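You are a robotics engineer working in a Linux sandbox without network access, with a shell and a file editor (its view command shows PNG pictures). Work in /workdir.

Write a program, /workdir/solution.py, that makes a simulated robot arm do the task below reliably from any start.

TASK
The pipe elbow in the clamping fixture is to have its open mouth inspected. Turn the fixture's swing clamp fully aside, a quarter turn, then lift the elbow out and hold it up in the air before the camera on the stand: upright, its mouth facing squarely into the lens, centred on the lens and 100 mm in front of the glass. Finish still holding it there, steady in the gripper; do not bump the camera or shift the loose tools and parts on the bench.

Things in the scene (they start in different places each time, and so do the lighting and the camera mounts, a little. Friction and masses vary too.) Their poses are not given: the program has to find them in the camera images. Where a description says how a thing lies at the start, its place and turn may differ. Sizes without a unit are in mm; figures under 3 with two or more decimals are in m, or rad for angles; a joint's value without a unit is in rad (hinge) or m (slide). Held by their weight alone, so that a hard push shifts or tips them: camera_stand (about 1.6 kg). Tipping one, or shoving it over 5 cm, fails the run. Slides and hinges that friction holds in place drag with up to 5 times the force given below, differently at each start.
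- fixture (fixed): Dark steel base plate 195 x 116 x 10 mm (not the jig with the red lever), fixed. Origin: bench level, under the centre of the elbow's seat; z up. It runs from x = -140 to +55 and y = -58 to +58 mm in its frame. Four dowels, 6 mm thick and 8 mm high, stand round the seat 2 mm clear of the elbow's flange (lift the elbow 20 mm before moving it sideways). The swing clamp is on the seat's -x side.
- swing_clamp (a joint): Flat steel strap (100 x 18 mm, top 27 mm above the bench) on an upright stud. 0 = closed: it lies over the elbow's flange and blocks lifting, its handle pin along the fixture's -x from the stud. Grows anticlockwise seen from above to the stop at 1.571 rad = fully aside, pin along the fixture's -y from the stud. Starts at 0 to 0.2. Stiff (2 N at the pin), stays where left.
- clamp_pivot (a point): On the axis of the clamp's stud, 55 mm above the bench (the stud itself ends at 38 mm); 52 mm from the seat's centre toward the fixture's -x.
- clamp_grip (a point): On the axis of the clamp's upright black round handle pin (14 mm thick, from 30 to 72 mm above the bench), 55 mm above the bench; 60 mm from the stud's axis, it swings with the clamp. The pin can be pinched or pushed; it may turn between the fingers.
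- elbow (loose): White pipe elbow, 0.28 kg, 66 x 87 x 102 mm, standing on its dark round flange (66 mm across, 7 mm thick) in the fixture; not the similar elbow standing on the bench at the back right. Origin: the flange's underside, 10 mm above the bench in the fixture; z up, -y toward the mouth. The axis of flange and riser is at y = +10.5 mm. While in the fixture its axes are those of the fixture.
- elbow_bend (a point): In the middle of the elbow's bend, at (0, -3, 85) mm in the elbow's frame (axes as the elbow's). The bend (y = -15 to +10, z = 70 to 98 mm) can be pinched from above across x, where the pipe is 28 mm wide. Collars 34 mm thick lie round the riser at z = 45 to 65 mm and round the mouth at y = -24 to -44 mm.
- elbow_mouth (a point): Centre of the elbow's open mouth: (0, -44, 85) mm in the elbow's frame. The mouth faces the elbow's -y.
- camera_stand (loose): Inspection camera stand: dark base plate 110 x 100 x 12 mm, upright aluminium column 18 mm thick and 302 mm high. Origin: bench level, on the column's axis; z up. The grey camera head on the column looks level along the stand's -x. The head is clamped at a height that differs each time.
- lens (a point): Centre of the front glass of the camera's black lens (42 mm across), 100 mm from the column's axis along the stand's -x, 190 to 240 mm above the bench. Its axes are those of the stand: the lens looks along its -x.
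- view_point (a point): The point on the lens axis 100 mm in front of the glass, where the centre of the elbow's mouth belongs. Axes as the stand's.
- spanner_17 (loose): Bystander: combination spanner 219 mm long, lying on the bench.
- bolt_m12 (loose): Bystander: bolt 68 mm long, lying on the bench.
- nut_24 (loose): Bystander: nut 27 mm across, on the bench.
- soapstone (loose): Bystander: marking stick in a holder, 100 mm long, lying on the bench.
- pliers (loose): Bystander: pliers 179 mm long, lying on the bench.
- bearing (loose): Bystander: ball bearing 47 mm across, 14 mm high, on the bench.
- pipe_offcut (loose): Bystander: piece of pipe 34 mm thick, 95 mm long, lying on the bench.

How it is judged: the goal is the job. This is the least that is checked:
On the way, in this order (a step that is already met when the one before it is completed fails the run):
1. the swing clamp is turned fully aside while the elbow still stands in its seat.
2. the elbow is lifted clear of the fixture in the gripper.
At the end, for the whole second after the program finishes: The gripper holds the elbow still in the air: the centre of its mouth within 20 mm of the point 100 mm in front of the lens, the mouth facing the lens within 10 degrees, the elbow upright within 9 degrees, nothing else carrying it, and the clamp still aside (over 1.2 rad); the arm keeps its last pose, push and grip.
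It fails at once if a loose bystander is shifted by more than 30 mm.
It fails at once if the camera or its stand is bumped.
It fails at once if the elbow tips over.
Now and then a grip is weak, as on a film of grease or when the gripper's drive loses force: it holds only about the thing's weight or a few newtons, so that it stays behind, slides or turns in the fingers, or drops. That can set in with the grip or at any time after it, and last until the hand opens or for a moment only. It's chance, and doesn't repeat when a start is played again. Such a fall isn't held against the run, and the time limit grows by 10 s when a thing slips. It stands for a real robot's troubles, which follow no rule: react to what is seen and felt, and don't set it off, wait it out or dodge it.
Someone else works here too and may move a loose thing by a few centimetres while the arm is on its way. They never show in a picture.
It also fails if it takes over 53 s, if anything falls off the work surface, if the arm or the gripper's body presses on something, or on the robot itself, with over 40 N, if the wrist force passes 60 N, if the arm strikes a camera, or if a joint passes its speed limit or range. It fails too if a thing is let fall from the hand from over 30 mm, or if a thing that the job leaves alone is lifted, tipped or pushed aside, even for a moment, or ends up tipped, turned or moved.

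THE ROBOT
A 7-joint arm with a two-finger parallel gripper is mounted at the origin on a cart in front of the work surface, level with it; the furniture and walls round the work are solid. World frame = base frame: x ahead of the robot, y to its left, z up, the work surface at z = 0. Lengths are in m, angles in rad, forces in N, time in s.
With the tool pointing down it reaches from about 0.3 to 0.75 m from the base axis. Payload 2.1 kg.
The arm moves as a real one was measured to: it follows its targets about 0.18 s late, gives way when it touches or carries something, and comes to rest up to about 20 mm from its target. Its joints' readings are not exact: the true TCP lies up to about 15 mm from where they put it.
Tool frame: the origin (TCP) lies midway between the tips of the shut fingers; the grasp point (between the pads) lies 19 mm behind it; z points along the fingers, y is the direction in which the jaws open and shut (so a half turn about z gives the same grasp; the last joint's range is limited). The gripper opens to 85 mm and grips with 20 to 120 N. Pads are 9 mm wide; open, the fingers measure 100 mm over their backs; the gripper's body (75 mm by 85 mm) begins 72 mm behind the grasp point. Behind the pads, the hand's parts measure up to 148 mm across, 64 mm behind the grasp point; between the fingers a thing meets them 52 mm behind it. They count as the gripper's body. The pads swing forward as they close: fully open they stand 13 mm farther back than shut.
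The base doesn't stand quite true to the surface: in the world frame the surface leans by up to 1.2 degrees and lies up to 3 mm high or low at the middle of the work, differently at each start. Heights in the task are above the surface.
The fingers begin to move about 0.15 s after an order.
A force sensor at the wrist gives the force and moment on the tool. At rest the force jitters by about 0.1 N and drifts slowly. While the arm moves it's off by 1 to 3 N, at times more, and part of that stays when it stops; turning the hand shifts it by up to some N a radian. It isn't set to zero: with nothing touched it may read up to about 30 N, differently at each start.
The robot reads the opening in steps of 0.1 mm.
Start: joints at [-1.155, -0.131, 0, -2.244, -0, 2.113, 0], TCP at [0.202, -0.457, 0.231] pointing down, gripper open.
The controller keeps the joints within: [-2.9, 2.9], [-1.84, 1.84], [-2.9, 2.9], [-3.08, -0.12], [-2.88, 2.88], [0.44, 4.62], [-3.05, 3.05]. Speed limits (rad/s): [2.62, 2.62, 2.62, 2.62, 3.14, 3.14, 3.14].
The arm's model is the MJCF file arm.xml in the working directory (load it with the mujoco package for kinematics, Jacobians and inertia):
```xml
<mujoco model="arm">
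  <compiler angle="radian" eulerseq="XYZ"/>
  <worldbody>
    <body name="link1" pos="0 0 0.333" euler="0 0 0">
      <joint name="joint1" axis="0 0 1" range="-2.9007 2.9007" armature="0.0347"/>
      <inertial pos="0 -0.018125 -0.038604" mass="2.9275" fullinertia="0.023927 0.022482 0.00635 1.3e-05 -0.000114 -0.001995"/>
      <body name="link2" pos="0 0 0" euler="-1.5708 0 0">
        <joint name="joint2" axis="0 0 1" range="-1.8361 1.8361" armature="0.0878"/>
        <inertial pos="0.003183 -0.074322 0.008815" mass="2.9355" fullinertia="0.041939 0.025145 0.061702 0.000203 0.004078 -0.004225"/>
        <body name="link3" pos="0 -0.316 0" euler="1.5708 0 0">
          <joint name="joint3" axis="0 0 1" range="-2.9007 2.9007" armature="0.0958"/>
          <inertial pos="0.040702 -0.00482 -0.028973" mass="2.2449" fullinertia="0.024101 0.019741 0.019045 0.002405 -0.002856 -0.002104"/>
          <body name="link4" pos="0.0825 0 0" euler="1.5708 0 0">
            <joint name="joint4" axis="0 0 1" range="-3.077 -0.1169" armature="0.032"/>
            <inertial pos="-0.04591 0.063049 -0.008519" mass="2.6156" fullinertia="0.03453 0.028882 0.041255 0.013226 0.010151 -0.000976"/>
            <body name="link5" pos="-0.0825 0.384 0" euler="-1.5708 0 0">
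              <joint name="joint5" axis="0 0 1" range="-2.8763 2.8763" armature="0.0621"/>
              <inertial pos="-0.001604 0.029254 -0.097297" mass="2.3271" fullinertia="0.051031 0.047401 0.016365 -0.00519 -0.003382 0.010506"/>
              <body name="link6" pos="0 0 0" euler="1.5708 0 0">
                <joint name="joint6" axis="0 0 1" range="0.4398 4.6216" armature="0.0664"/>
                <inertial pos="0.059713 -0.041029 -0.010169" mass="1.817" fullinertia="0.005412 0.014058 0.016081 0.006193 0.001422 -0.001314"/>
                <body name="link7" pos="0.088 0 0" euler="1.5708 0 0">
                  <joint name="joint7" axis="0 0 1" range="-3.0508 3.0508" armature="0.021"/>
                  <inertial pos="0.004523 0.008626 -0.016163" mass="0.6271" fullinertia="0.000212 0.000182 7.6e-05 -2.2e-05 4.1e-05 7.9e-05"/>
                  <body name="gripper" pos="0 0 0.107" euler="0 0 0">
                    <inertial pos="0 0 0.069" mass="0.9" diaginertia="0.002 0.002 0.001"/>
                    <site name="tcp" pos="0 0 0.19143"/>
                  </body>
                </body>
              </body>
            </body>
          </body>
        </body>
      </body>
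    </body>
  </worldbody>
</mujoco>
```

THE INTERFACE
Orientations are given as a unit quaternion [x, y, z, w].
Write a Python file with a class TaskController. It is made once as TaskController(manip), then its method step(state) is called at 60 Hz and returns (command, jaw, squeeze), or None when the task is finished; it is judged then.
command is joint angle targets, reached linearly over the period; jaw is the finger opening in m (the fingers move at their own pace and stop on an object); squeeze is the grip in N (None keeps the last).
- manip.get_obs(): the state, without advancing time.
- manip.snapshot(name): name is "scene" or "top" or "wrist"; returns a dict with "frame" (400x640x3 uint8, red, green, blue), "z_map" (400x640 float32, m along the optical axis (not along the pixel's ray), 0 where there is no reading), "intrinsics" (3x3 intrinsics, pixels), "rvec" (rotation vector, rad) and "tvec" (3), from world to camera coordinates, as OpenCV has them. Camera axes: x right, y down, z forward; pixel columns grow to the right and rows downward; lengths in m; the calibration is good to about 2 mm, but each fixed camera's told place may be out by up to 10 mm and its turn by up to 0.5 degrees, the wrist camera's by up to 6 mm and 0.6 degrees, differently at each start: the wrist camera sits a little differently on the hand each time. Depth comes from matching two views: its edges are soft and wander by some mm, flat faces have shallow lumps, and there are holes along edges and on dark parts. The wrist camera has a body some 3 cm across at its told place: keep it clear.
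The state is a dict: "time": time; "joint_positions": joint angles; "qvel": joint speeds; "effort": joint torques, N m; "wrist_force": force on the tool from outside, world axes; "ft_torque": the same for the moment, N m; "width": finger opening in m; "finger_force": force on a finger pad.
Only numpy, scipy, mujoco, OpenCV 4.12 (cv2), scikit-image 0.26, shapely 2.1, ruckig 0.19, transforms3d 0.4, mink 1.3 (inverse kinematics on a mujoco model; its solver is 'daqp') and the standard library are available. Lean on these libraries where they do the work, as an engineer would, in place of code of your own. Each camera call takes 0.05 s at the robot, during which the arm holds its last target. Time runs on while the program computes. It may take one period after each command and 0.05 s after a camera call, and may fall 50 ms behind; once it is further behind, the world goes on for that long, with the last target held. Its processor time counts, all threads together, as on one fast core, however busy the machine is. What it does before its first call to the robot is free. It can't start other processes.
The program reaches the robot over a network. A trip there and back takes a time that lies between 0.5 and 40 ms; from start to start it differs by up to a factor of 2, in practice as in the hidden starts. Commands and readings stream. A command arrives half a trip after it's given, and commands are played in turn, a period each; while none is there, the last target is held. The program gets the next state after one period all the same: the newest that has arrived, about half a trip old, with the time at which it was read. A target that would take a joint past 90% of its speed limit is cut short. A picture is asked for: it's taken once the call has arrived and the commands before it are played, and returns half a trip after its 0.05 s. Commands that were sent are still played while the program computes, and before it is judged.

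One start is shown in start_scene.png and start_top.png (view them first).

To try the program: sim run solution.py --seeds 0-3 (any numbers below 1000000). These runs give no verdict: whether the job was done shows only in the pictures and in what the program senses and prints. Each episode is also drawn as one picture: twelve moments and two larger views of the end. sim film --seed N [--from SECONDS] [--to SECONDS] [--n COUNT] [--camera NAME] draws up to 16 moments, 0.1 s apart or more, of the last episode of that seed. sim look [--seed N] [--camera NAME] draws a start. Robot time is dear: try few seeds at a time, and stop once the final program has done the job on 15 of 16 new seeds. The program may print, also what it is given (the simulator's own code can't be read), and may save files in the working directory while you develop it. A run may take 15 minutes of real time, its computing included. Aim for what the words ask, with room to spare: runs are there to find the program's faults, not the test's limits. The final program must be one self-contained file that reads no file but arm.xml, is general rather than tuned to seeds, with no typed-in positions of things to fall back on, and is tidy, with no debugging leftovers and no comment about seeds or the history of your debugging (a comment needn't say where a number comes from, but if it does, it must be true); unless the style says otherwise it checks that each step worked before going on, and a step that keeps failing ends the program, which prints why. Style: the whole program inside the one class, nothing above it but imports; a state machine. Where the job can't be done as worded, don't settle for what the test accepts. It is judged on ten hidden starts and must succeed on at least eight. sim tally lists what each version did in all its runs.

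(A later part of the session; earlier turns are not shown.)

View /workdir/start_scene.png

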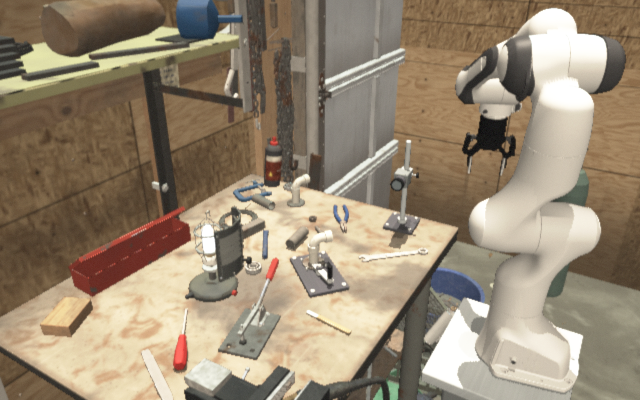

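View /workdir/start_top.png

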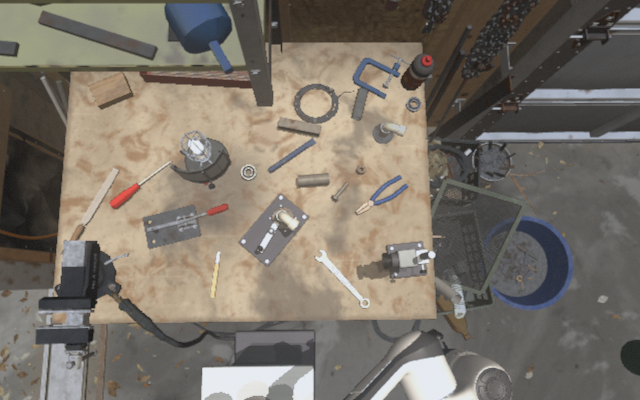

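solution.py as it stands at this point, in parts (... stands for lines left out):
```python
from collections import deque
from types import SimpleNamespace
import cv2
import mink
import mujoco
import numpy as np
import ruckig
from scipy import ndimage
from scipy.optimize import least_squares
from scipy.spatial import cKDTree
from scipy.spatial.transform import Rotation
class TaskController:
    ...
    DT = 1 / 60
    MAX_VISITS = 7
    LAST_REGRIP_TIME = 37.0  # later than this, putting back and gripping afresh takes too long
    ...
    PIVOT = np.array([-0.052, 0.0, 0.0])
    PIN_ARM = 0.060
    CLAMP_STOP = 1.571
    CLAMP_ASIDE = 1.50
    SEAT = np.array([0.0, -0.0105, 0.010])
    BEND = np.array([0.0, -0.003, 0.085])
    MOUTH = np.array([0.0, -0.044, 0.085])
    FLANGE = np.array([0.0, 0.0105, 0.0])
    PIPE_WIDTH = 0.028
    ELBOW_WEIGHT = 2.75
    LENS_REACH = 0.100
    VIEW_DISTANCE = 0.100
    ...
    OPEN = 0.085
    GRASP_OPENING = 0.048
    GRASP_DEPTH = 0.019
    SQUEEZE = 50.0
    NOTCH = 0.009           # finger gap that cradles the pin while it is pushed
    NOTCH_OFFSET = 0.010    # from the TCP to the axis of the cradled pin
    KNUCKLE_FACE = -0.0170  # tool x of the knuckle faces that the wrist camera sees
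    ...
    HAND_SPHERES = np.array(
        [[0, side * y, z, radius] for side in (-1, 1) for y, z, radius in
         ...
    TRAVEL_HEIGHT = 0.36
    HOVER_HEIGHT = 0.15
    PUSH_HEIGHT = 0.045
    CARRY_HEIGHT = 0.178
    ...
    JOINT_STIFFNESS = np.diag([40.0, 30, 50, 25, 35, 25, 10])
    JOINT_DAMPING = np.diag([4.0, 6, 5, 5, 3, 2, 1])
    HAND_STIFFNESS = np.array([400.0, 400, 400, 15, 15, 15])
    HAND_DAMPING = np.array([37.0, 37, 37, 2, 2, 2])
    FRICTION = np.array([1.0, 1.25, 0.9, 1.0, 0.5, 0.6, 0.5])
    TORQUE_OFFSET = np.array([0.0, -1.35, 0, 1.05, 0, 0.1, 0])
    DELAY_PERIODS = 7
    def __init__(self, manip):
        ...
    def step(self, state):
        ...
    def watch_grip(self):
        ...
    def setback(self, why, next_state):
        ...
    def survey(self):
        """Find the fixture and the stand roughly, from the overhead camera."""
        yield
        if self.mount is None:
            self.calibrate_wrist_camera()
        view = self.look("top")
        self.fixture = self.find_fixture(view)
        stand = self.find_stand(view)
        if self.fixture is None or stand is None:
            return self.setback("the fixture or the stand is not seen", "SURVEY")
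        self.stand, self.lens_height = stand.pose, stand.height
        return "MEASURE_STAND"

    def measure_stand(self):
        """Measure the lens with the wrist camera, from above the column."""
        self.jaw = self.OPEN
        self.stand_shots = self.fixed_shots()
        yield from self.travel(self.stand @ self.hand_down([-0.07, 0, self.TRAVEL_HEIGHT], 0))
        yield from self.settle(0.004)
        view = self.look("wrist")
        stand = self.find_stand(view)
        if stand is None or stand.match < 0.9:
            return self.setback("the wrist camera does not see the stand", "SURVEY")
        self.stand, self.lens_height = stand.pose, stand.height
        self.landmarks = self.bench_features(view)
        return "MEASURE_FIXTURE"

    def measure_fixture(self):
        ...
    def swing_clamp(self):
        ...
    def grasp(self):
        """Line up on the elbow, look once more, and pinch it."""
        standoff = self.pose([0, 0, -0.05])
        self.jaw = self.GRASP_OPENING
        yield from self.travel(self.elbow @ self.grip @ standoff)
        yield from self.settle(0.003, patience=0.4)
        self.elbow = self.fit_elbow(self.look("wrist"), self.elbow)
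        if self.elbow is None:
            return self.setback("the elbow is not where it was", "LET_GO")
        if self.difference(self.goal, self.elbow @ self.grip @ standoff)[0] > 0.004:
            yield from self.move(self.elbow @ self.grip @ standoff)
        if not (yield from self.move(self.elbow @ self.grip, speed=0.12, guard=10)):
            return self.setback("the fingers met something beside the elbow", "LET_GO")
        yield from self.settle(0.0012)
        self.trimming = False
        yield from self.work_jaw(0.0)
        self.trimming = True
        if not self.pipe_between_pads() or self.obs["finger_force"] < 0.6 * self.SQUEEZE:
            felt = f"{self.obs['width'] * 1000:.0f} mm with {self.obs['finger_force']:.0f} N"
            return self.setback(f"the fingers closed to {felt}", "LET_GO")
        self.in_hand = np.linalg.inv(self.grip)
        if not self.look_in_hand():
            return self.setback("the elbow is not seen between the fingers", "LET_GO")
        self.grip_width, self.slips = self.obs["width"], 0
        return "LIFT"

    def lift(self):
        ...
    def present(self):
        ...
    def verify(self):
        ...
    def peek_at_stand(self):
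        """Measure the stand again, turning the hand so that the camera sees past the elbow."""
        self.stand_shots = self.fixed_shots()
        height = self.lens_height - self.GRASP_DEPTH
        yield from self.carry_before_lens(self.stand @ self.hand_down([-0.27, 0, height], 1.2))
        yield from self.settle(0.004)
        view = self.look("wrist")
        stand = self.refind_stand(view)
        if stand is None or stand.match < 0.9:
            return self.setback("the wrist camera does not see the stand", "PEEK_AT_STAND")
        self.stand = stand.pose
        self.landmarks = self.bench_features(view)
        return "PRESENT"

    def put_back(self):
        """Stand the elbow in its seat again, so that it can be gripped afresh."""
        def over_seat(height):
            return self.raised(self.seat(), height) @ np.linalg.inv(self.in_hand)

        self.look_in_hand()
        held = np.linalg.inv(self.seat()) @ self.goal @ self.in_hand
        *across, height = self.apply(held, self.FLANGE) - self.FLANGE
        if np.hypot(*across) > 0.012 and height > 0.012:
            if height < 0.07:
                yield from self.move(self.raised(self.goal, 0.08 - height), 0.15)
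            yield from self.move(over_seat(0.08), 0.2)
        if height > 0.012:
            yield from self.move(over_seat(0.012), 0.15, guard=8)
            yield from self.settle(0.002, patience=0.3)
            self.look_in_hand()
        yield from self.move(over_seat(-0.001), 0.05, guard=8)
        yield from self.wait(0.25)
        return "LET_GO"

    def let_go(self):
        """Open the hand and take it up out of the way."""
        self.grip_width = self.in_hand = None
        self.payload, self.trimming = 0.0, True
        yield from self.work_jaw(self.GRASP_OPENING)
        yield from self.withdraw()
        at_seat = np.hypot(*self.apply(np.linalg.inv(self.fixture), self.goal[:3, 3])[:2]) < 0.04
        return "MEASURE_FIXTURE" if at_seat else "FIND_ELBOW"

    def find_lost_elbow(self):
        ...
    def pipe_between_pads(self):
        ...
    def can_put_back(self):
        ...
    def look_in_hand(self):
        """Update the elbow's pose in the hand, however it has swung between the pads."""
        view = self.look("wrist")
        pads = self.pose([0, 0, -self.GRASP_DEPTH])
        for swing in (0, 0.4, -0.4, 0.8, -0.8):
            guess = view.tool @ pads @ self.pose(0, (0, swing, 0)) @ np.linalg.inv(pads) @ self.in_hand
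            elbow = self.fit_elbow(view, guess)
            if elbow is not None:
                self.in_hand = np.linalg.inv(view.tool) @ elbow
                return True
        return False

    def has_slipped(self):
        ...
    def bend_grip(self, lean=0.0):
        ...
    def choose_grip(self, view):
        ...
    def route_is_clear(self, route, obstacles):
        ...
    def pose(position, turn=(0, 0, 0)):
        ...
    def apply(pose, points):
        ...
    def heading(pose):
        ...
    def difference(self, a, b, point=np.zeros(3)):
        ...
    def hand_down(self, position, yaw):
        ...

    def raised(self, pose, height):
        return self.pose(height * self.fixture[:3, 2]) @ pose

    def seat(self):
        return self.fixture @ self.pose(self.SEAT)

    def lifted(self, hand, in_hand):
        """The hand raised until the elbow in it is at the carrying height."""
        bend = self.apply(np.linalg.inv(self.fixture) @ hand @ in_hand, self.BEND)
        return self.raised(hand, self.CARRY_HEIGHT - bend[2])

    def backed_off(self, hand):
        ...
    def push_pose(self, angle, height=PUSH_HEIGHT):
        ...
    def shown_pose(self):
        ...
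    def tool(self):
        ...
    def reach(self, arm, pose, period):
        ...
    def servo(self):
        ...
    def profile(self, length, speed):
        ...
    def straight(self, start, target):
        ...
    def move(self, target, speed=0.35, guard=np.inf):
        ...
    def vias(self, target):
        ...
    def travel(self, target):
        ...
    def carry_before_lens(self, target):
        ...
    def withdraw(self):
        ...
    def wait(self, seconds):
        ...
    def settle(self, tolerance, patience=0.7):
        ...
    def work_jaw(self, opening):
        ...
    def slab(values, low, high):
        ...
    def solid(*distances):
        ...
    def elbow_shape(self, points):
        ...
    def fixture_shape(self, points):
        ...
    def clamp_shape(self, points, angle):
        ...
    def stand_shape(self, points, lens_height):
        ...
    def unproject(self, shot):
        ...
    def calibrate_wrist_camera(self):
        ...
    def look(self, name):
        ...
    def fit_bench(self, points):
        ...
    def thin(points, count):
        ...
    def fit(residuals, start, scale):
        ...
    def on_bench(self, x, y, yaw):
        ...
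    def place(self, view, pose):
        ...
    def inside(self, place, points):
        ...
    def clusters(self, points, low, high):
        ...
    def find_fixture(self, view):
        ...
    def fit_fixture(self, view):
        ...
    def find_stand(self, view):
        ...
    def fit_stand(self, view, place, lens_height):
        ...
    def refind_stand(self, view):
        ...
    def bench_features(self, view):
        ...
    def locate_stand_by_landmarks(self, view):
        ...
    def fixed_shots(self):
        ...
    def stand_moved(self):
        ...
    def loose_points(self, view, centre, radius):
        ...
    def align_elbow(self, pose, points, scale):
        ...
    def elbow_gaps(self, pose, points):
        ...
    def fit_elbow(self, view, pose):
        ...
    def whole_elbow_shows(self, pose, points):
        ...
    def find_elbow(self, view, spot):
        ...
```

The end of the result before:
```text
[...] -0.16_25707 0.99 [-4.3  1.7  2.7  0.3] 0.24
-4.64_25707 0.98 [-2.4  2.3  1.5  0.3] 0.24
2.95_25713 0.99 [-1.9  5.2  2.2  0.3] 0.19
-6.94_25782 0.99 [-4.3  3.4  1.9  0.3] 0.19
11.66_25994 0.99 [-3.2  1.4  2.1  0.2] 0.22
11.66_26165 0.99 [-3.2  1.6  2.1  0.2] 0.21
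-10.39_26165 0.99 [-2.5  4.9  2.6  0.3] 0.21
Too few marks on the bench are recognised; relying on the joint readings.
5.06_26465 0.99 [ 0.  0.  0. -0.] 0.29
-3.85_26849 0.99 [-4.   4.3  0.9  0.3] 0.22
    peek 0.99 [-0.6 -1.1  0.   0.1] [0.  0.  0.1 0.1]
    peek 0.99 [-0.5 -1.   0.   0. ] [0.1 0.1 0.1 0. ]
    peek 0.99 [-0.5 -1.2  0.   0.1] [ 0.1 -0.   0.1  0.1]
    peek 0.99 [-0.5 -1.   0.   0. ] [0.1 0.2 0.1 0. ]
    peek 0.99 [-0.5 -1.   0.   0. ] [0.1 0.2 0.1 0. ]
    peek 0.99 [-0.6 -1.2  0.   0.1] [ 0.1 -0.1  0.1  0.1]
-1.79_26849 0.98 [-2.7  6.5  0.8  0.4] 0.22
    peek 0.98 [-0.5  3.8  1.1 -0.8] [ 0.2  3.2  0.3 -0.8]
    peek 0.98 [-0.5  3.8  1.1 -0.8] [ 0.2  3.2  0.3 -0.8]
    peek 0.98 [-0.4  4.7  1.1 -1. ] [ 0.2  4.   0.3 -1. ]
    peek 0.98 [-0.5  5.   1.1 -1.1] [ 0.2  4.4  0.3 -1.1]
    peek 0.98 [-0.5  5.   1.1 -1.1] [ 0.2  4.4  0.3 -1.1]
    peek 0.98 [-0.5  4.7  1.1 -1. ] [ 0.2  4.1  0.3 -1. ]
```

```bash
cd /workdir; python - <<'E'
s=open('solution.py').read()
def rep(a,b):
    global s
    assert a in s,a
    s=s.replace(a,b)
def between(a,b,new):
    global s
    i=s.index(a);j=s.index(b,i) if b else len(s);s=s[:i]+new+s[j:]
rep('''        if self.mount is None:
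            self.calibrate_wrist_camera()
''','''        self.calibrate_wrist_camera()
''')
rep('''stand.match < 0.9:
            return self.setback("the wrist camera does not see the stand", "SURVEY")''','''stand.match < 0.8:
            return self.setback("the wrist camera does not see the stand", "MEASURE_STAND")''')
rep("stand.match < 0.9","stand.match < 0.8")
rep('''        yield from self.travel(self.stand @ self.hand_down([-0.07, 0, self.TRAVEL_HEIGHT], 0))''','''        along = (-0.07, -0.02, -0.05)[(self.visits[self.state] - 1) % 3]
        yield from self.travel(self.stand @ self.hand_down([along, 0, self.TRAVEL_HEIGHT], 0))''')
rep("from above the column.","from above; each try from another spot.")
between("        *across, height = self.apply(held","        if height > 0.012:\n",'''        height = self.apply(held, self.FLANGE)[2]
        if np.hypot(*(self.apply(held, self.BEND) - self.BEND)[:2]) > 0.015:
            for via in (self.backed_off(over_seat(0.08)), over_seat(0.08)):
                yield from self.move(via, 0.2)
''')
rep('''        self.look_in_hand()
        held = np.linalg.inv(self.seat()) @ self.goal @ self.in_hand
        height = self.apply(held, self.FLANGE)[2]
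        if np.hypot(*(self.apply(held, self.BEND) - self.BEND)[:2]) > 0.015:
''','''        self.look_in_hand()
        height = self.apply(np.linalg.inv(self.seat()) @ self.goal @ self.in_hand, self.FLANGE)[2]
        if not self.above_seat():
''')
rep('''        at_seat = np.hypot(*self.apply(np.linalg.inv(self.fixture), self.goal[:3, 3])[:2]) < 0.04
        return "MEASURE_FIXTURE" if at_seat else "FIND_ELBOW"''','''        return "MEASURE_FIXTURE" if self.above_seat() else "FIND_ELBOW"''')
rep('''    def lifted(self''','''    def above_seat(self):
        return np.hypot(*self.apply(np.linalg.inv(self.seat()), self.goal[:3, 3])[:2]) < 0.02

    def lifted(self''')
rep('''            if elbow is not None:
                self.in_hand''','''            if elbow is not None and self.difference(elbow, view.tool @ np.linalg.inv(self.grip), self.BEND)[0] < 0.022:
                self.in_hand''')
rep('''        pads = self.pose([0, 0, -self.GRASP_DEPTH])
''','''        pads = self.pose([0, 0, -self.GRASP_DEPTH])
        gripped = view.tool @ np.linalg.inv(self.grip)
''')
rep("self.difference(elbow, view.tool @ np.linalg.inv(self.grip), self.BEND)","self.difference(elbow, gripped, self.BEND)")
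open('solution.py','w').write(s)
E
cat > slip.txt <<'E'

_Dbg = TaskController
class TaskController(_Dbg):
    _done = False
    def has_slipped(s):
        if not s._done and s.state == 'VERIFY':
            s._done = True; s.slips = 1; s.in_hand = s.in_hand @ s.pose([0,0,.003])
        return _Dbg.has_slipped(s)
E
cat solution.py wrap.txt slip.txt > dbg_slip.py; sim run dbg_slip.py --seeds 0,24 > o.txt; grep -vE "fixture \(|held" o.txt; cat solution.py
```

```text
seed 0: ran (38.84 s, 1.5 s of it while the program computed)
  peaks (forces smoothed over 0.04 s; joint_speed as a share of its limit): {'wrist_N': 17.41, 'joint_speed': 0.54}
  printed:
    tag 4.59_27107
    0.0 SURVEY 
    0.0 MEASURE_STAND 
    3.4 MEASURE_FIXTURE [553.3, -364.2, 10.3, -0.4, -0.6, -69.5]
    6.5 SWING_CLAMP 
    13.6 MEASURE_FIXTURE 
    14.7 GRASP 
    17.3 LIFT 
    19.2 PRESENT 
    22.3 VERIFY 
    22.4 s, VERIFY: the elbow slid 3 mm and turned 0 deg; going to PUT_BACK
    22.4 PUT_BACK 
    26.5 LET_GO 
    27.8 MEASURE_FIXTURE 
    28.7 GRASP 
    31.8 LIFT 
    33.7 PRESENT 
    36.7 VERIFY 
    Done: the mouth is 0.1 mm and 0.2 deg from its place, by the wrist camera.
    37.2 DONE 
    least gap to stand (0.013, 10, 'SWING_CLAMP', 10.85)
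seed 24: ran (43.67 s, 1.45 s of it while the program computed)
  peaks (forces smoothed over 0.04 s; joint_speed as a share of its limit): {'wrist_N': 16.27, 'joint_speed': 0.42}; upsets: ['camera_stand was moved 35 mm at 7.2 s']
  printed:
    tag -1.79_27107
    0.0 SURVEY 
    0.0 MEASURE_STAND 
    3.5 MEASURE_FIXTURE [592.5, -357.7, 3.1, 0.7, -0.3, -66.8]
    6.6 SWING_CLAMP 
    13.7 MEASURE_FIXTURE 
    15.0 s, MEASURE_FIXTURE: the stand has been moved; going to MEASURE_STAND
    15.0 MEASURE_STAND 
    17.9 MEASURE_FIXTURE [559.2, -372.6, 2.1, 0.5, -0.4, -66.4]
    20.9 GRASP 
    23.6 LIFT 
    25.4 PRESENT 
    28.3 VERIFY 
    28.4 s, VERIFY: the elbow slid 3 mm and turned 0 deg; going to PUT_BACK
    28.4 PUT_BACK 
    32.2 LET_GO 
    33.5 MEASURE_FIXTURE 
    34.3 GRASP 
    37.0 LIFT 
    38.8 PRESENT 
    41.4 VERIFY 
    Done: the mouth is 1.2 mm and 0.8 deg from its place, by the wrist camera.
    42.0 DONE 
    least gap to stand (0.034, 9, 'SWING_CLAMP', 10.3917)
seed 0 drawn, picture: /workdir/pics/film_40_0.png
seed 24 drawn, picture: /workdir/pics/film_40_24.png
2 run
from collections import deque
from types import SimpleNamespace

import cv2
import mink
import mujoco
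import numpy as np
import ruckig
from scipy import ndimage
from scipy.optimize import least_squares
from scipy.spatial import cKDTree
from scipy.spatial.transform import Rotation


class TaskController:
    """Swings the clamp aside, lifts the elbow out and holds its mouth before the lens.

    A state machine: each state is a generator that yields once per control period
    and returns the name of the next state. Poses are 4x4 matrices in the frame that
    the joint readings define; units are m, rad, N and s.
    """

    DT = 1 / 60
    MAX_VISITS = 7
    LAST_REGRIP_TIME = 37.0  # later than this, putting back and gripping afresh takes too long

    # The parts, each in its own frame.
    PIVOT = np.array([-0.052, 0.0, 0.0])
    PIN_ARM = 0.060
    CLAMP_STOP = 1.571
    CLAMP_ASIDE = 1.50
    SEAT = np.array([0.0, -0.0105, 0.010])
    BEND = np.array([0.0, -0.003, 0.085])
    MOUTH = np.array([0.0, -0.044, 0.085])
    FLANGE = np.array([0.0, 0.0105, 0.0])
    PIPE_WIDTH = 0.028
    ELBOW_WEIGHT = 2.75
    LENS_REACH = 0.100
    VIEW_DISTANCE = 0.100

    # The hand.
    OPEN = 0.085
    GRASP_OPENING = 0.048
    GRASP_DEPTH = 0.019
    SQUEEZE = 50.0
    NOTCH = 0.009           # finger gap that cradles the pin while it is pushed
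    NOTCH_OFFSET = 0.010    # from the TCP to the axis of the cradled pin
    KNUCKLE_FACE = -0.0170  # tool x of the knuckle faces that the wrist camera sees
    # Spheres (x, y, z, radius in the tool frame) round fingers, knuckles, camera and wrist.
    HAND_SPHERES = np.array(
        [[0, side * y, z, radius] for side in (-1, 1) for y, z, radius in
         ((0.028, -0.008, 0.006), (0.029, -0.025, 0.007), (0.031, -0.050, 0.010), (0.046, -0.088, 0.022))]
        + [[-0.082, 0.012, -0.171, 0.025], [0, 0, -0.125, 0.045], [0, 0, -0.18, 0.047],
           [0, 0, -0.24, 0.055], [0, 0, -0.32, 0.09]])

    # Heights above the bench: of the TCP, and of the elbow's bend while it is carried.
    TRAVEL_HEIGHT = 0.36
    HOVER_HEIGHT = 0.15
    PUSH_HEIGHT = 0.045
    CARRY_HEIGHT = 0.178

    # The arm's impedance and friction, fitted to its logged joint torques.
    JOINT_STIFFNESS = np.diag([40.0, 30, 50, 25, 35, 25, 10])
    JOINT_DAMPING = np.diag([4.0, 6, 5, 5, 3, 2, 1])
    HAND_STIFFNESS = np.array([400.0, 400, 400, 15, 15, 15])
    HAND_DAMPING = np.array([37.0, 37, 37, 2, 2, 2])
    FRICTION = np.array([1.0, 1.25, 0.9, 1.0, 0.5, 0.6, 0.5])
    TORQUE_OFFSET = np.array([0.0, -1.35, 0, 1.05, 0, 0.1, 0])
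    DELAY_PERIODS = 7

    def __init__(self, manip):
        self.manip = manip
        self.model = mujoco.MjModel.from_xml_path("arm.xml")
        self.sensed = mink.Configuration(self.model)
        self.planned = mink.Configuration(self.model)
        self.tcp_task = mink.FrameTask("tcp", "site", position_cost=1.0, orientation_cost=0.5)
        self.posture_task = mink.PostureTask(self.model, cost=[0, 0, 0.01, 0, 0, 0, 0])
        self.posture_task.set_target(np.zeros(7))
        self.limits = [mink.ConfigurationLimit(self.model, min_distance_from_limits=0.04),
                       mink.VelocityLimit(self.model, {f"joint{i}": 1.7 for i in range(1, 8)})]

        self.obs = None
        self.goal = self.idle_force = None
        self.plan_history = deque(maxlen=self.DELAY_PERIODS + 1)
        self.command = None
        self.trim = self.TORQUE_OFFSET.copy()
        self.trimming = True
        self.frozen = False
        self.payload = 0.0
        self.jaw = self.OPEN

        self.told_mount = self.mount = None
        self.fixture = self.clamp_angle = None
        self.stand = self.lens_height = None
        self.stand_shots = self.landmarks = None
        self.elbow = self.grip = None
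        self.in_hand = self.grip_width = self.last_held = None
        self.slips = 0

        self.states = {
            "SURVEY": self.survey,
            "MEASURE_STAND": self.measure_stand,
            "MEASURE_FIXTURE": self.measure_fixture,
            "SWING_CLAMP": self.swing_clamp,
            "GRASP": self.grasp,
            "LIFT": self.lift,
            "PRESENT": self.present,
            "VERIFY": self.verify,
            "PEEK_AT_STAND": self.peek_at_stand,
            "PUT_BACK": self.put_back,
            "LET_GO": self.let_go,
            "FIND_ELBOW": self.find_lost_elbow,
        }
        self.visits = dict.fromkeys(self.states, 0)
        self.state = "SURVEY"
        self.running = None
        self.trouble = ""

    # ------------------------------------------------------------------ state machine

    def step(self, state):
        self.obs = state
        if self.goal is None:
            self.planned.update(state["joint_positions"])
            self.plan_history.extend([self.planned.q] * self.plan_history.maxlen)
            self.goal, self.idle_force = self.tool(), state["wrist_force"]
        if np.linalg.norm(state["wrist_force"] - self.idle_force) > 36:
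            print(f"Giving up: the hand has run into something during {self.state}.")
            return None
        self.watch_grip()
        while self.state in self.states:
            if self.running is None:
                self.visits[self.state] += 1
                if self.visits[self.state] > self.MAX_VISITS:
                    print(f"Giving up: {self.state} keeps failing; {self.trouble}.")
                    return None
                self.frozen = False
                self.running = self.states[self.state]()
            try:
                next(self.running)
                return self.servo(), self.jaw, self.SQUEEZE
            except StopIteration as end:
                self.state, self.running = end.value, None
        return None

    def watch_grip(self):
        """Break off the running state when the fingers feel the elbow going or gone."""
        if self.grip_width is None:
            return
        weak = abs(self.obs["width"] - self.grip_width) > 0.002 or self.obs["finger_force"] < 0.4 * self.SQUEEZE
        if not weak:
            self.last_held = self.goal[:2, 3]
        if not self.pipe_between_pads():
            self.state, self.running = self.setback("the elbow has left the fingers", "LET_GO"), None
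        elif weak and self.state != "PUT_BACK" and self.can_put_back():
            self.state, self.running = self.setback("the grip is giving way", "PUT_BACK"), None

    def setback(self, why, next_state):
        self.trouble = why
        print(f"{self.obs['time']:.1f} s, {self.state}: {why}; going to {next_state}")
        return next_state

    def survey(self):
        """Find the fixture and the stand roughly, from the overhead camera."""
        yield
        self.calibrate_wrist_camera()
        view = self.look("top")
        self.fixture = self.find_fixture(view)
        stand = self.find_stand(view)
        if self.fixture is None or stand is None:
            return self.setback("the fixture or the stand is not seen", "SURVEY")
        self.stand, self.lens_height = stand.pose, stand.height
        return "MEASURE_STAND"

    def measure_stand(self):
        """Measure the lens with the wrist camera, from above; each try from another spot."""
        self.jaw = self.OPEN
        self.stand_shots = self.fixed_shots()
        along = (-0.07, -0.02, -0.05)[(self.visits[self.state] - 1) % 3]
        yield from self.travel(self.stand @ self.hand_down([along, 0, self.TRAVEL_HEIGHT], 0))
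        yield from self.settle(0.004)
        view = self.look("wrist")
        stand = self.find_stand(view)
        if stand is None or stand.match < 0.8:
            return self.setback("the wrist camera does not see the stand", "MEASURE_STAND")
        self.stand, self.lens_height = stand.pose, stand.height
        self.landmarks = self.bench_features(view)
        return "MEASURE_FIXTURE"

    def measure_fixture(self):
        """Measure fixture, clamp and elbow from close by, and decide what is left to do."""
        self.jaw = self.OPEN
        yield from self.travel(self.fixture @ self.hand_down([-0.035, 0.025, self.HOVER_HEIGHT], -np.pi / 2))
        yield from self.settle(0.003)
        view = self.look("wrist")
        found = self.fit_fixture(view)
        if found is None:
            return self.setback("the fixture does not match its model", "MEASURE_FIXTURE")
        self.fixture, self.clamp_angle = found
        if self.clamp_angle < self.CLAMP_ASIDE:
            self.trouble = f"the clamp stands at {self.clamp_angle:.2f} rad"
            return "SWING_CLAMP"
        if self.stand_moved():
            return self.setback("the stand has been moved", "MEASURE_STAND")
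        self.elbow, self.grip = self.fit_elbow(view, self.seat()), self.bend_grip()
        if self.elbow is None or self.difference(self.elbow, self.seat())[1] > np.radians(15):
            return self.setback("the elbow is not in its seat", "FIND_ELBOW")
        return "GRASP"

    def swing_clamp(self):
        """Push the pin round to its stop, cradled between the edges of the fingers."""
        start, end = self.clamp_angle - 0.2, self.CLAMP_STOP + 0.12
        self.jaw = self.NOTCH
        yield from self.move(self.push_pose(start, 0.10))
        yield from self.settle(0.002)
        if not (yield from self.move(self.push_pose(start), speed=0.12, guard=12)):
            yield from self.withdraw()
            return self.setback("the fingers met something beside the pin", "MEASURE_FIXTURE")
        yield from self.settle(0.002)
        free_trim, rest = self.trim.copy(), self.obs["wrist_force"]
        angles = start + (end - start) * self.profile((end - start) * self.PIN_ARM, 0.05)
        for angle in [*angles, *[end] * 20]:
            self.goal = self.push_pose(angle)
            yield
            if np.linalg.norm(self.obs["wrist_force"] - rest) > 20:
                break
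        self.trim = free_trim
        yield from self.move(self.push_pose(min(angle - 0.5, 0.6), 0.06), speed=0.2)
        yield from self.withdraw()
        return "MEASURE_FIXTURE"

    def grasp(self):
        """Line up on the elbow, look once more, and pinch it."""
        standoff = self.pose([0, 0, -0.05])
        self.jaw = self.GRASP_OPENING
        yield from self.travel(self.elbow @ self.grip @ standoff)
        yield from self.settle(0.003, patience=0.4)
        self.elbow = self.fit_elbow(self.look("wrist"), self.elbow)
        if self.elbow is None:
            return self.setback("the elbow is not where it was", "LET_GO")
        if self.difference(self.goal, self.elbow @ self.grip @ standoff)[0] > 0.004:
            yield from self.move(self.elbow @ self.grip @ standoff)
        if not (yield from self.move(self.elbow @ self.grip, speed=0.12, guard=10)):
            return self.setback("the fingers met something beside the elbow", "LET_GO")
        yield from self.settle(0.0012)
        self.trimming = False
        yield from self.work_jaw(0.0)
        self.trimming = True
        if not self.pipe_between_pads() or self.obs["finger_force"] < 0.6 * self.SQUEEZE:
            felt = f"{self.obs['width'] * 1000:.0f} mm with {self.obs['finger_force']:.0f} N"
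            return self.setback(f"the fingers closed to {felt}", "LET_GO")
        self.in_hand = np.linalg.inv(self.grip)
        if not self.look_in_hand():
            return self.setback("the elbow is not seen between the fingers", "LET_GO")
        self.grip_width, self.slips = self.obs["width"], 0
        return "LIFT"

    def lift(self):
        """Raise the elbow clear of the dowels, then until its flange is above the pin."""
        self.payload = self.ELBOW_WEIGHT
        stages = ((self.raised(self.goal, 0.020), 0.06), (self.lifted(self.goal, self.in_hand), 0.15))
        for target, speed in stages:
            yield from self.move(target, speed)
            yield from self.settle(0.004)
            if self.has_slipped() and self.can_put_back():
                return self.setback(self.trouble, "PUT_BACK")
        return self.setback("the stand has been moved", "PEEK_AT_STAND") if self.stand_moved() else "PRESENT"

    def present(self):
        """Carry the elbow to the view point, then take out the error of the joint readings."""
        yield from self.carry_before_lens(self.shown_pose() @ np.linalg.inv(self.in_hand))
        yield from self.settle(0.004, patience=0.3)
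        self.locate_stand_by_landmarks(self.look("wrist"))
        yield from self.move(self.shown_pose() @ np.linalg.inv(self.in_hand), speed=0.1)
        yield from self.settle(0.0015, patience=1.0)
        return "VERIFY"

    def verify(self):
        """With the command frozen, check that the elbow stays where it belongs."""
        self.frozen = True
        for pause in (0.1, 0.4):
            yield from self.wait(pause)
            if self.has_slipped():
                slide, turn = self.difference(self.in_hand, np.linalg.inv(self.grip), self.BEND)
                unsafe = self.slips > 1 or slide > 0.008 or turn > np.radians(12)
                return self.setback(self.trouble, "PUT_BACK" if unsafe and self.can_put_back() else "PRESENT")
< truncated lines 341-716 >
...icture, and the poses of tool and camera when it was taken."""
        shot = self.manip.snapshot(name)
        camera, points, pixels = self.unproject(shot)
        tool = self.tool()
        if name == "wrist":
            tool = camera @ np.linalg.inv(self.told_mount)
            camera = tool @ self.mount
        x, y, z = self.apply(np.linalg.inv(tool) @ camera, points).T
        between_pads = (z > -0.04) & (abs(y) < self.obs["width"] / 2 - 0.002)
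        keep = (z > 0.004) | (abs(x) > 0.03) | (abs(y) > 0.085) | between_pads
        points = self.apply(camera, points[keep])
        bench = self.fit_bench(points)
        return SimpleNamespace(bench=bench, points=self.apply(np.linalg.inv(bench), points),
                               colours=shot["frame"][pixels][keep], tool=tool, camera=camera, shot=shot)

    def fit_bench(self, points):
        points = self.thin(points[(abs(points[:, 2]) < 0.04) & (points[:, 0] > 0.2)], 4000)
        terms = np.column_stack([points[:, :2], np.ones(len(points))])
        plane = np.array([0, 0, np.median(points[:, 2])])
        for tolerance in (0.012, 0.007, 0.004, 0.003, 0.003):
            near = abs(terms @ plane - points[:, 2]) < tolerance
            plane = np.linalg.lstsq(terms[near], points[near, 2], rcond=None)[0]
        return self.pose([0, 0, plane[2]], (plane[1], -plane[0], 0))

    @staticmethod
    def thin(points, count):
        return points[::len(points) // count + 1]

    @staticmethod
    def fit(residuals, start, scale):
        return least_squares(residuals, start, loss="cauchy", f_scale=scale, x_scale="jac",
                             max_nfev=30, ftol=1e-4).x

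    def on_bench(self, x, y, yaw):
        return self.pose([x, y, 0], (0, 0, yaw))

    def place(self, view, pose):
        """x, y and yaw of a pose on the view's bench."""
        pose = np.linalg.inv(view.bench) @ pose
        return np.array([*pose[:2, 3], self.heading(pose)])

    def inside(self, place, points):
        """Bench points in the frame of a thing at x, y and yaw."""
        return (points - [place[0], place[1], 0]) @ self.on_bench(*place[:3])[:3, :3]

    def clusters(self, points, low, high):
        """The points of each separate thing within reach that shows between two heights."""
        cell, reach = 0.008, 0.85
        points = points[(self.slab(points[:, 2], low, high) < 0) & (np.hypot(*points[:, :2].T) < reach)]
        cells = tuple(((points[:, :2] + reach) / cell).astype(int).T)
        grid = np.zeros((int(2 * reach / cell) + 1,) * 2, bool)
        grid[cells] = True
        labels = ndimage.label(grid, np.ones((3, 3)))[0][cells]
        return [points[labels == label] for label in np.flatnonzero(np.bincount(labels) > 40)]

    def find_fixture(self, view):
        """The elbow-high thing that stands on a raised, unpainted plate of the right size."""
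        low = self.slab(view.points[:, 2], -0.02, 0.035) < 0
        points, colours = view.points[low], view.colours[low] + 1.0
        blueness = (colours[:, 2] - colours[:, 0]) / (colours[:, 2] + colours[:, 0])
        plateness = np.clip(points[:, 2], 0, 0.010) / 0.010 + np.clip(blueness, -0.15, 0.05) / 0.15
        best, best_contrast = None, 0.6
        for top in self.clusters(view.points, 0.080, 0.125):
            centre = top[:, :2].mean(0)
            if not 0.035 < 2 * np.hypot(*(top[:, :2] - centre).T).max() < 0.11:
                continue
            near = np.hypot(*(points[:, :2] - centre).T) < 0.19
            around, looks = self.thin(points[near], 4000), self.thin(plateness[near], 4000)
            for yaw in np.radians(np.arange(-180, 180, 4)):
                place = [*(centre + 0.027 * np.array([-np.sin(yaw), np.cos(yaw)])), yaw]
                x, y, _ = self.inside(place, around).T
                edge = np.maximum(self.slab(x, -0.140, 0.055), abs(y) - 0.058)
                plate, rim = looks[self.slab(edge, -0.03, 0) < 0], looks[self.slab(edge, 0, 0.025) < 0]
                if min(len(plate), len(rim)) > 100 and plate.mean() - rim.mean() > best_contrast:
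                    best, best_contrast = view.bench @ self.on_bench(*place), plate.mean() - rim.mean()
        return best

    def fit_fixture(self, view):
        """The fixture's pose and the clamp's angle, or None."""
        place = self.place(view, self.fixture)
        points = view.points[np.hypot(*(view.points[:, :2] - place[:2]).T) < 0.2]
        local = self.inside(place, points)
        top = (self.slab(local[:, 2], 0.075, 0.12) < 0) & (np.hypot(local[:, 0], local[:, 1] + 0.027) < 0.07)
        if self.clamp_angle is None and top.sum() > 200:
            # The overhead estimate can be too far out for the plate's edges alone to draw it in.
            top = self.thin(points[top], 400)
            place[:2] = self.fit(lambda p: self.elbow_shape(self.inside([*p, place[2]], top) - self.SEAT),
                                 place[:2], 0.004)
        for band, scale in ((0.016, 0.004), (0.006, 0.002)):
            x, y, z = self.inside(place, points).T
            edge = np.maximum(self.slab(x, -0.140, 0.055), abs(y) - 0.058)
            rim = self.thin(points[(abs(edge) < band) & (z < 0.0125)], 2000)
            if len(rim) < 300:
                return None
            place = self.fit(lambda p: self.fixture_shape(self.inside(p, rim)), place, scale)
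        if np.mean(abs(self.fixture_shape(self.inside(place, rim))) < 0.003) < 0.85:
            return None

        local = self.inside(place, points)
        radius = np.hypot(*(local - self.PIVOT)[:, :2].T)
        handle = (self.slab(radius, 0.02, 0.072) < 0) & (self.slab(local[:, 2], 0.023, 0.076) < 0) & (local[:, 0] < -0.036)
        handle = self.thin(local[handle], 600)
        if len(handle) < 60:
            return None
        angle = min(np.arange(0, 1.61, 0.1), key=lambda a: np.minimum(abs(self.clamp_shape(handle, a)), 0.01).sum())
        angle = self.fit(lambda p: self.clamp_shape(handle, p[0]), [angle], 0.002)[0]
        return view.bench @ self.on_bench(*place), angle

    def find_stand(self, view):
        """Of the things at the camera head's height, the one that fits the stand best."""
        found = []
        for top in self.clusters(view.points, 0.185, 0.27):
            centre = top[:, :2].mean(0)
            spread, axes = np.linalg.eigh(np.cov(top[:, :2].T))
            if 0.018 < np.sqrt(spread[1]) < 0.05 and np.sqrt(spread[0]) < 0.022:
                for axis in (axes[:, 1], -axes[:, 1]):
                    place = [*(centre + 0.045 * axis), np.arctan2(axis[1], axis[0])]
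                    found.append(self.fit_stand(view, place, np.percentile(top[:, 2], 70) - 0.022))
        return max(filter(None, found), key=lambda stand: stand.match, default=None)

    def fit_stand(self, view, place, lens_height):
        guess = np.array([*place, lens_height])
        points = view.points[np.hypot(*(view.points[:, :2] - guess[:2]).T) < 0.18]
        for margin, scale in ((0.045, 0.010), (0.015, 0.004), (0.008, 0.002)):
            x, y, z = self.inside(guess, points).T
            head = (self.slab(x, -0.1, 0.02) < margin) & (abs(y) < 0.024 + margin) & (self.slab(z, 0.04, 0.31) < 0)
            base = (abs(np.maximum(self.slab(x, -0.05, 0.06), abs(y) - 0.05)) < margin) & (abs(z) < 0.02)
            if head.sum() < 100:
                return None
            used = np.vstack([self.thin(points[head], 700), self.thin(points[base], 700)])
            guess = self.fit(lambda p: self.stand_shape(self.inside(p, used), p[3]), guess, scale)
        local = self.inside(guess, points)
        x, y, z = local.T
        body = (self.slab(x, -0.11, 0.06) < 0) & (abs(y) < 0.05) & (z < 0.31)
        match = np.mean(abs(self.stand_shape(local[body], guess[3])) < 0.005)
        if match < 0.6 or not 0.175 < guess[3] < 0.255:
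            return None
        return SimpleNamespace(pose=view.bench @ self.on_bench(*guess[:3]), height=guess[3], match=match)

    def refind_stand(self, view):
        """The stand near its last place, by its column, when the head is not all in view."""
        x, y, yaw = self.place(view, self.stand)
        near = np.hypot(*(view.points[:, :2] - [x, y]).T) < 0.08
        column = view.points[near & (self.slab(view.points[:, 2], 0.05, 0.13) < 0)]
        if len(column) < 30:
            return None
        x, y = np.median(column[:, :2], axis=0) + 0.007 * self.stand[:2, 0]
        return self.fit_stand(view, [x, y, yaw], self.lens_height)

    def bench_features(self, view):
        """Marks on the bench: their places in the stand's frame, and their SIFT descriptors."""
        grey = cv2.cvtColor(view.shot["frame"], cv2.COLOR_RGB2GRAY)
        marks, descriptors = cv2.SIFT_create(contrastThreshold=0.01).detectAndCompute(grey, None)
        pixels = np.array([(*mark.pt, 1) for mark in marks])
        columns, rows, _ = pixels.astype(int).T
        depth = cv2.medianBlur(view.shot["z_map"], 5)[rows, columns]
        points = pixels @ np.linalg.inv(view.shot["intrinsics"]).T * depth[:, None]
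        points = self.apply(np.linalg.inv(self.stand) @ view.camera, points)
        low = (depth > 0) & (abs(points[:, 2]) < 0.04)
        return points[low], descriptors[low]

    def locate_stand_by_landmarks(self, view):
        """The joint readings err differently from pose to pose. Place the stand as seen from
        here, through the marks on the bench that were in view when it was measured."""
        (then, known), (now, seen) = self.landmarks, self.bench_features(view)
        pairs = cv2.BFMatcher(crossCheck=True).match(known, seen) if len(known) and len(seen) else []
        then, now = then[[pair.queryIdx for pair in pairs]], now[[pair.trainIdx for pair in pairs]]
        change, agree = np.eye(4), np.linalg.norm(now - then, axis=1) < 0.025
        for tolerance in (0.008, 0.004, 0.002, 0.002, 0.002):
            if agree.sum() < 25:
                print("Too few marks on the bench are recognised; relying on the joint readings.")
                return
            a, b = then[agree], now[agree]
            change[:3, :3] = Rotation.align_vectors(b - b.mean(0), a - a.mean(0))[0].as_matrix()
            change[:3, 3] = np.median(b - a @ change[:3, :3].T, axis=0)
            agree = np.linalg.norm(self.apply(change, then) - now, axis=1) < tolerance
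        self.stand = self.stand @ change

    def fixed_shots(self):
        return {name: self.manip.snapshot(name) for name in ("top", "scene")}

    def stand_moved(self):
        """Whether a fixed camera now sees past where the stand was when last measured."""
        for name, now in self.fixed_shots().items():
            before = self.stand_shots[name]
            camera, points, pixels = self.unproject(before)
            x, y, z = self.apply(np.linalg.inv(self.stand) @ camera, points).T
            head = (self.slab(x, -0.14, 0.05) < 0) & (abs(y) < 0.06) & (abs(z - self.lens_height) < 0.04)
            depth = now["z_map"][pixels][head]
            change = (depth - points[head, 2])[depth > 0]
            if np.sum(change > 0.04) > 12 + 0.04 * np.sum(change > -0.04):
                return True
        return False

    def loose_points(self, view, centre, radius):
        """The view's points near a spot that are not the bench's, the fixture's or the stand's."""
        points = self.apply(view.bench, view.points[view.points[:, 2] > 0.005])
        points = points[np.linalg.norm(points - centre, axis=1) < radius]
        local = self.apply(np.linalg.inv(self.fixture), points)
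        known = np.min([self.fixture_shape(local), self.clamp_shape(local, self.clamp_angle),
                        self.stand_shape(self.apply(np.linalg.inv(self.stand), points), self.lens_height)], axis=0)
        return points[known > 0.004]

    def align_elbow(self, pose, points, scale):
        local = self.apply(np.linalg.inv(pose), points)
        change = self.fit(lambda p: self.elbow_shape(self.apply(self.pose(p[:3], p[3:]), local)), np.zeros(6), scale)
        return pose @ np.linalg.inv(self.pose(change[:3], change[3:]))

    def elbow_gaps(self, pose, points):
        return abs(self.elbow_shape(self.apply(np.linalg.inv(pose), points)))

    def fit_elbow(self, view, pose):
        """The elbow's pose, from a guess that is near it, or None if it is not there."""
        points = self.loose_points(view, self.apply(pose, self.BEND * 0.6), 0.1)
        for margin, scale, count in ((0.02, 0.005, 400), (0.005, 0.0015, 1000)):
            near = self.thin(points[self.elbow_gaps(pose, points) < margin], count)
            if len(near) < 150:
                return None
            pose = self.align_elbow(pose, near, scale)
        gaps = self.elbow_gaps(pose, points)
        return pose if np.sum(gaps < 0.0025) > max(0.75 * np.sum(gaps < 0.012), 300) else None

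    def whole_elbow_shows(self, pose, points):
        """Whether the points cover an elbow from flange to mouth, as a plain pipe's do not."""
        spine = self.apply(pose, np.array([self.FLANGE, self.FLANGE + [0, 0, 0.055], self.BEND, self.MOUTH]))
        covered = cKDTree(points[:, :2]).query(spine[:, :2])[0].max() < 0.014
        heights = self.apply(np.linalg.inv(self.fixture), spine)[:, 2]
        local = self.apply(np.linalg.inv(pose), points) - self.FLANGE
        on_flange = (self.slab(np.hypot(*local[:, :2].T), 0.022, 0.036) < 0) & (abs(local[:, 2] - 0.0035) < 0.006)
        return covered and heights.min() > -0.005 and (pose[2, 2] > 0.9 or on_flange.mean() > 0.04)

    def find_elbow(self, view, spot):
        """The elbow near a spot, whether it stands or lies on a side, its mouth or its back."""
        points = self.apply(np.linalg.inv(view.bench), self.loose_points(view, [*spot, 0.04], 0.22))
        # Each way of resting: its turn, and the middle of what then shows from above.
        rests = (((0, 0, 0), (0, -0.005, 0.08)), ((1.3, 0, 0), (0, 0.018, 0.05)), ((-1.75, 0, 0), (0, -0.015, 0.05)),
                 ((0, 1.8, 0), (-0.012, 0, 0.055)), ((0, -1.8, 0), (0.012, 0, 0.055)))
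        best, best_count = None, 0
        for cluster in self.clusters(points, 0.02, 0.125):
            if len(cluster) < 300:
                continue
            cluster = self.apply(view.bench, cluster)
            sample = self.thin(cluster, 150)
            for turn, middle in rests:
                guesses = [self.pose(cluster.mean(0), (0, 0, yaw)) @ self.pose(0, turn) @ self.pose(-np.array(middle))
                           for yaw in np.arange(0, 6.28, 0.26)]
                for guess in sorted(guesses, key=lambda guess: self.elbow_gaps(guess, sample).sum())[:2]:
                    pose = self.align_elbow(guess, sample, 0.003)
                    count = np.sum(self.elbow_gaps(pose, cluster) < 0.0025)
                    if count > max(best_count, 0.75 * len(cluster)) and self.whole_elbow_shows(pose, cluster):
                        best, best_count = pose, count
        return None if best is None else self.fit_elbow(view, best)
```

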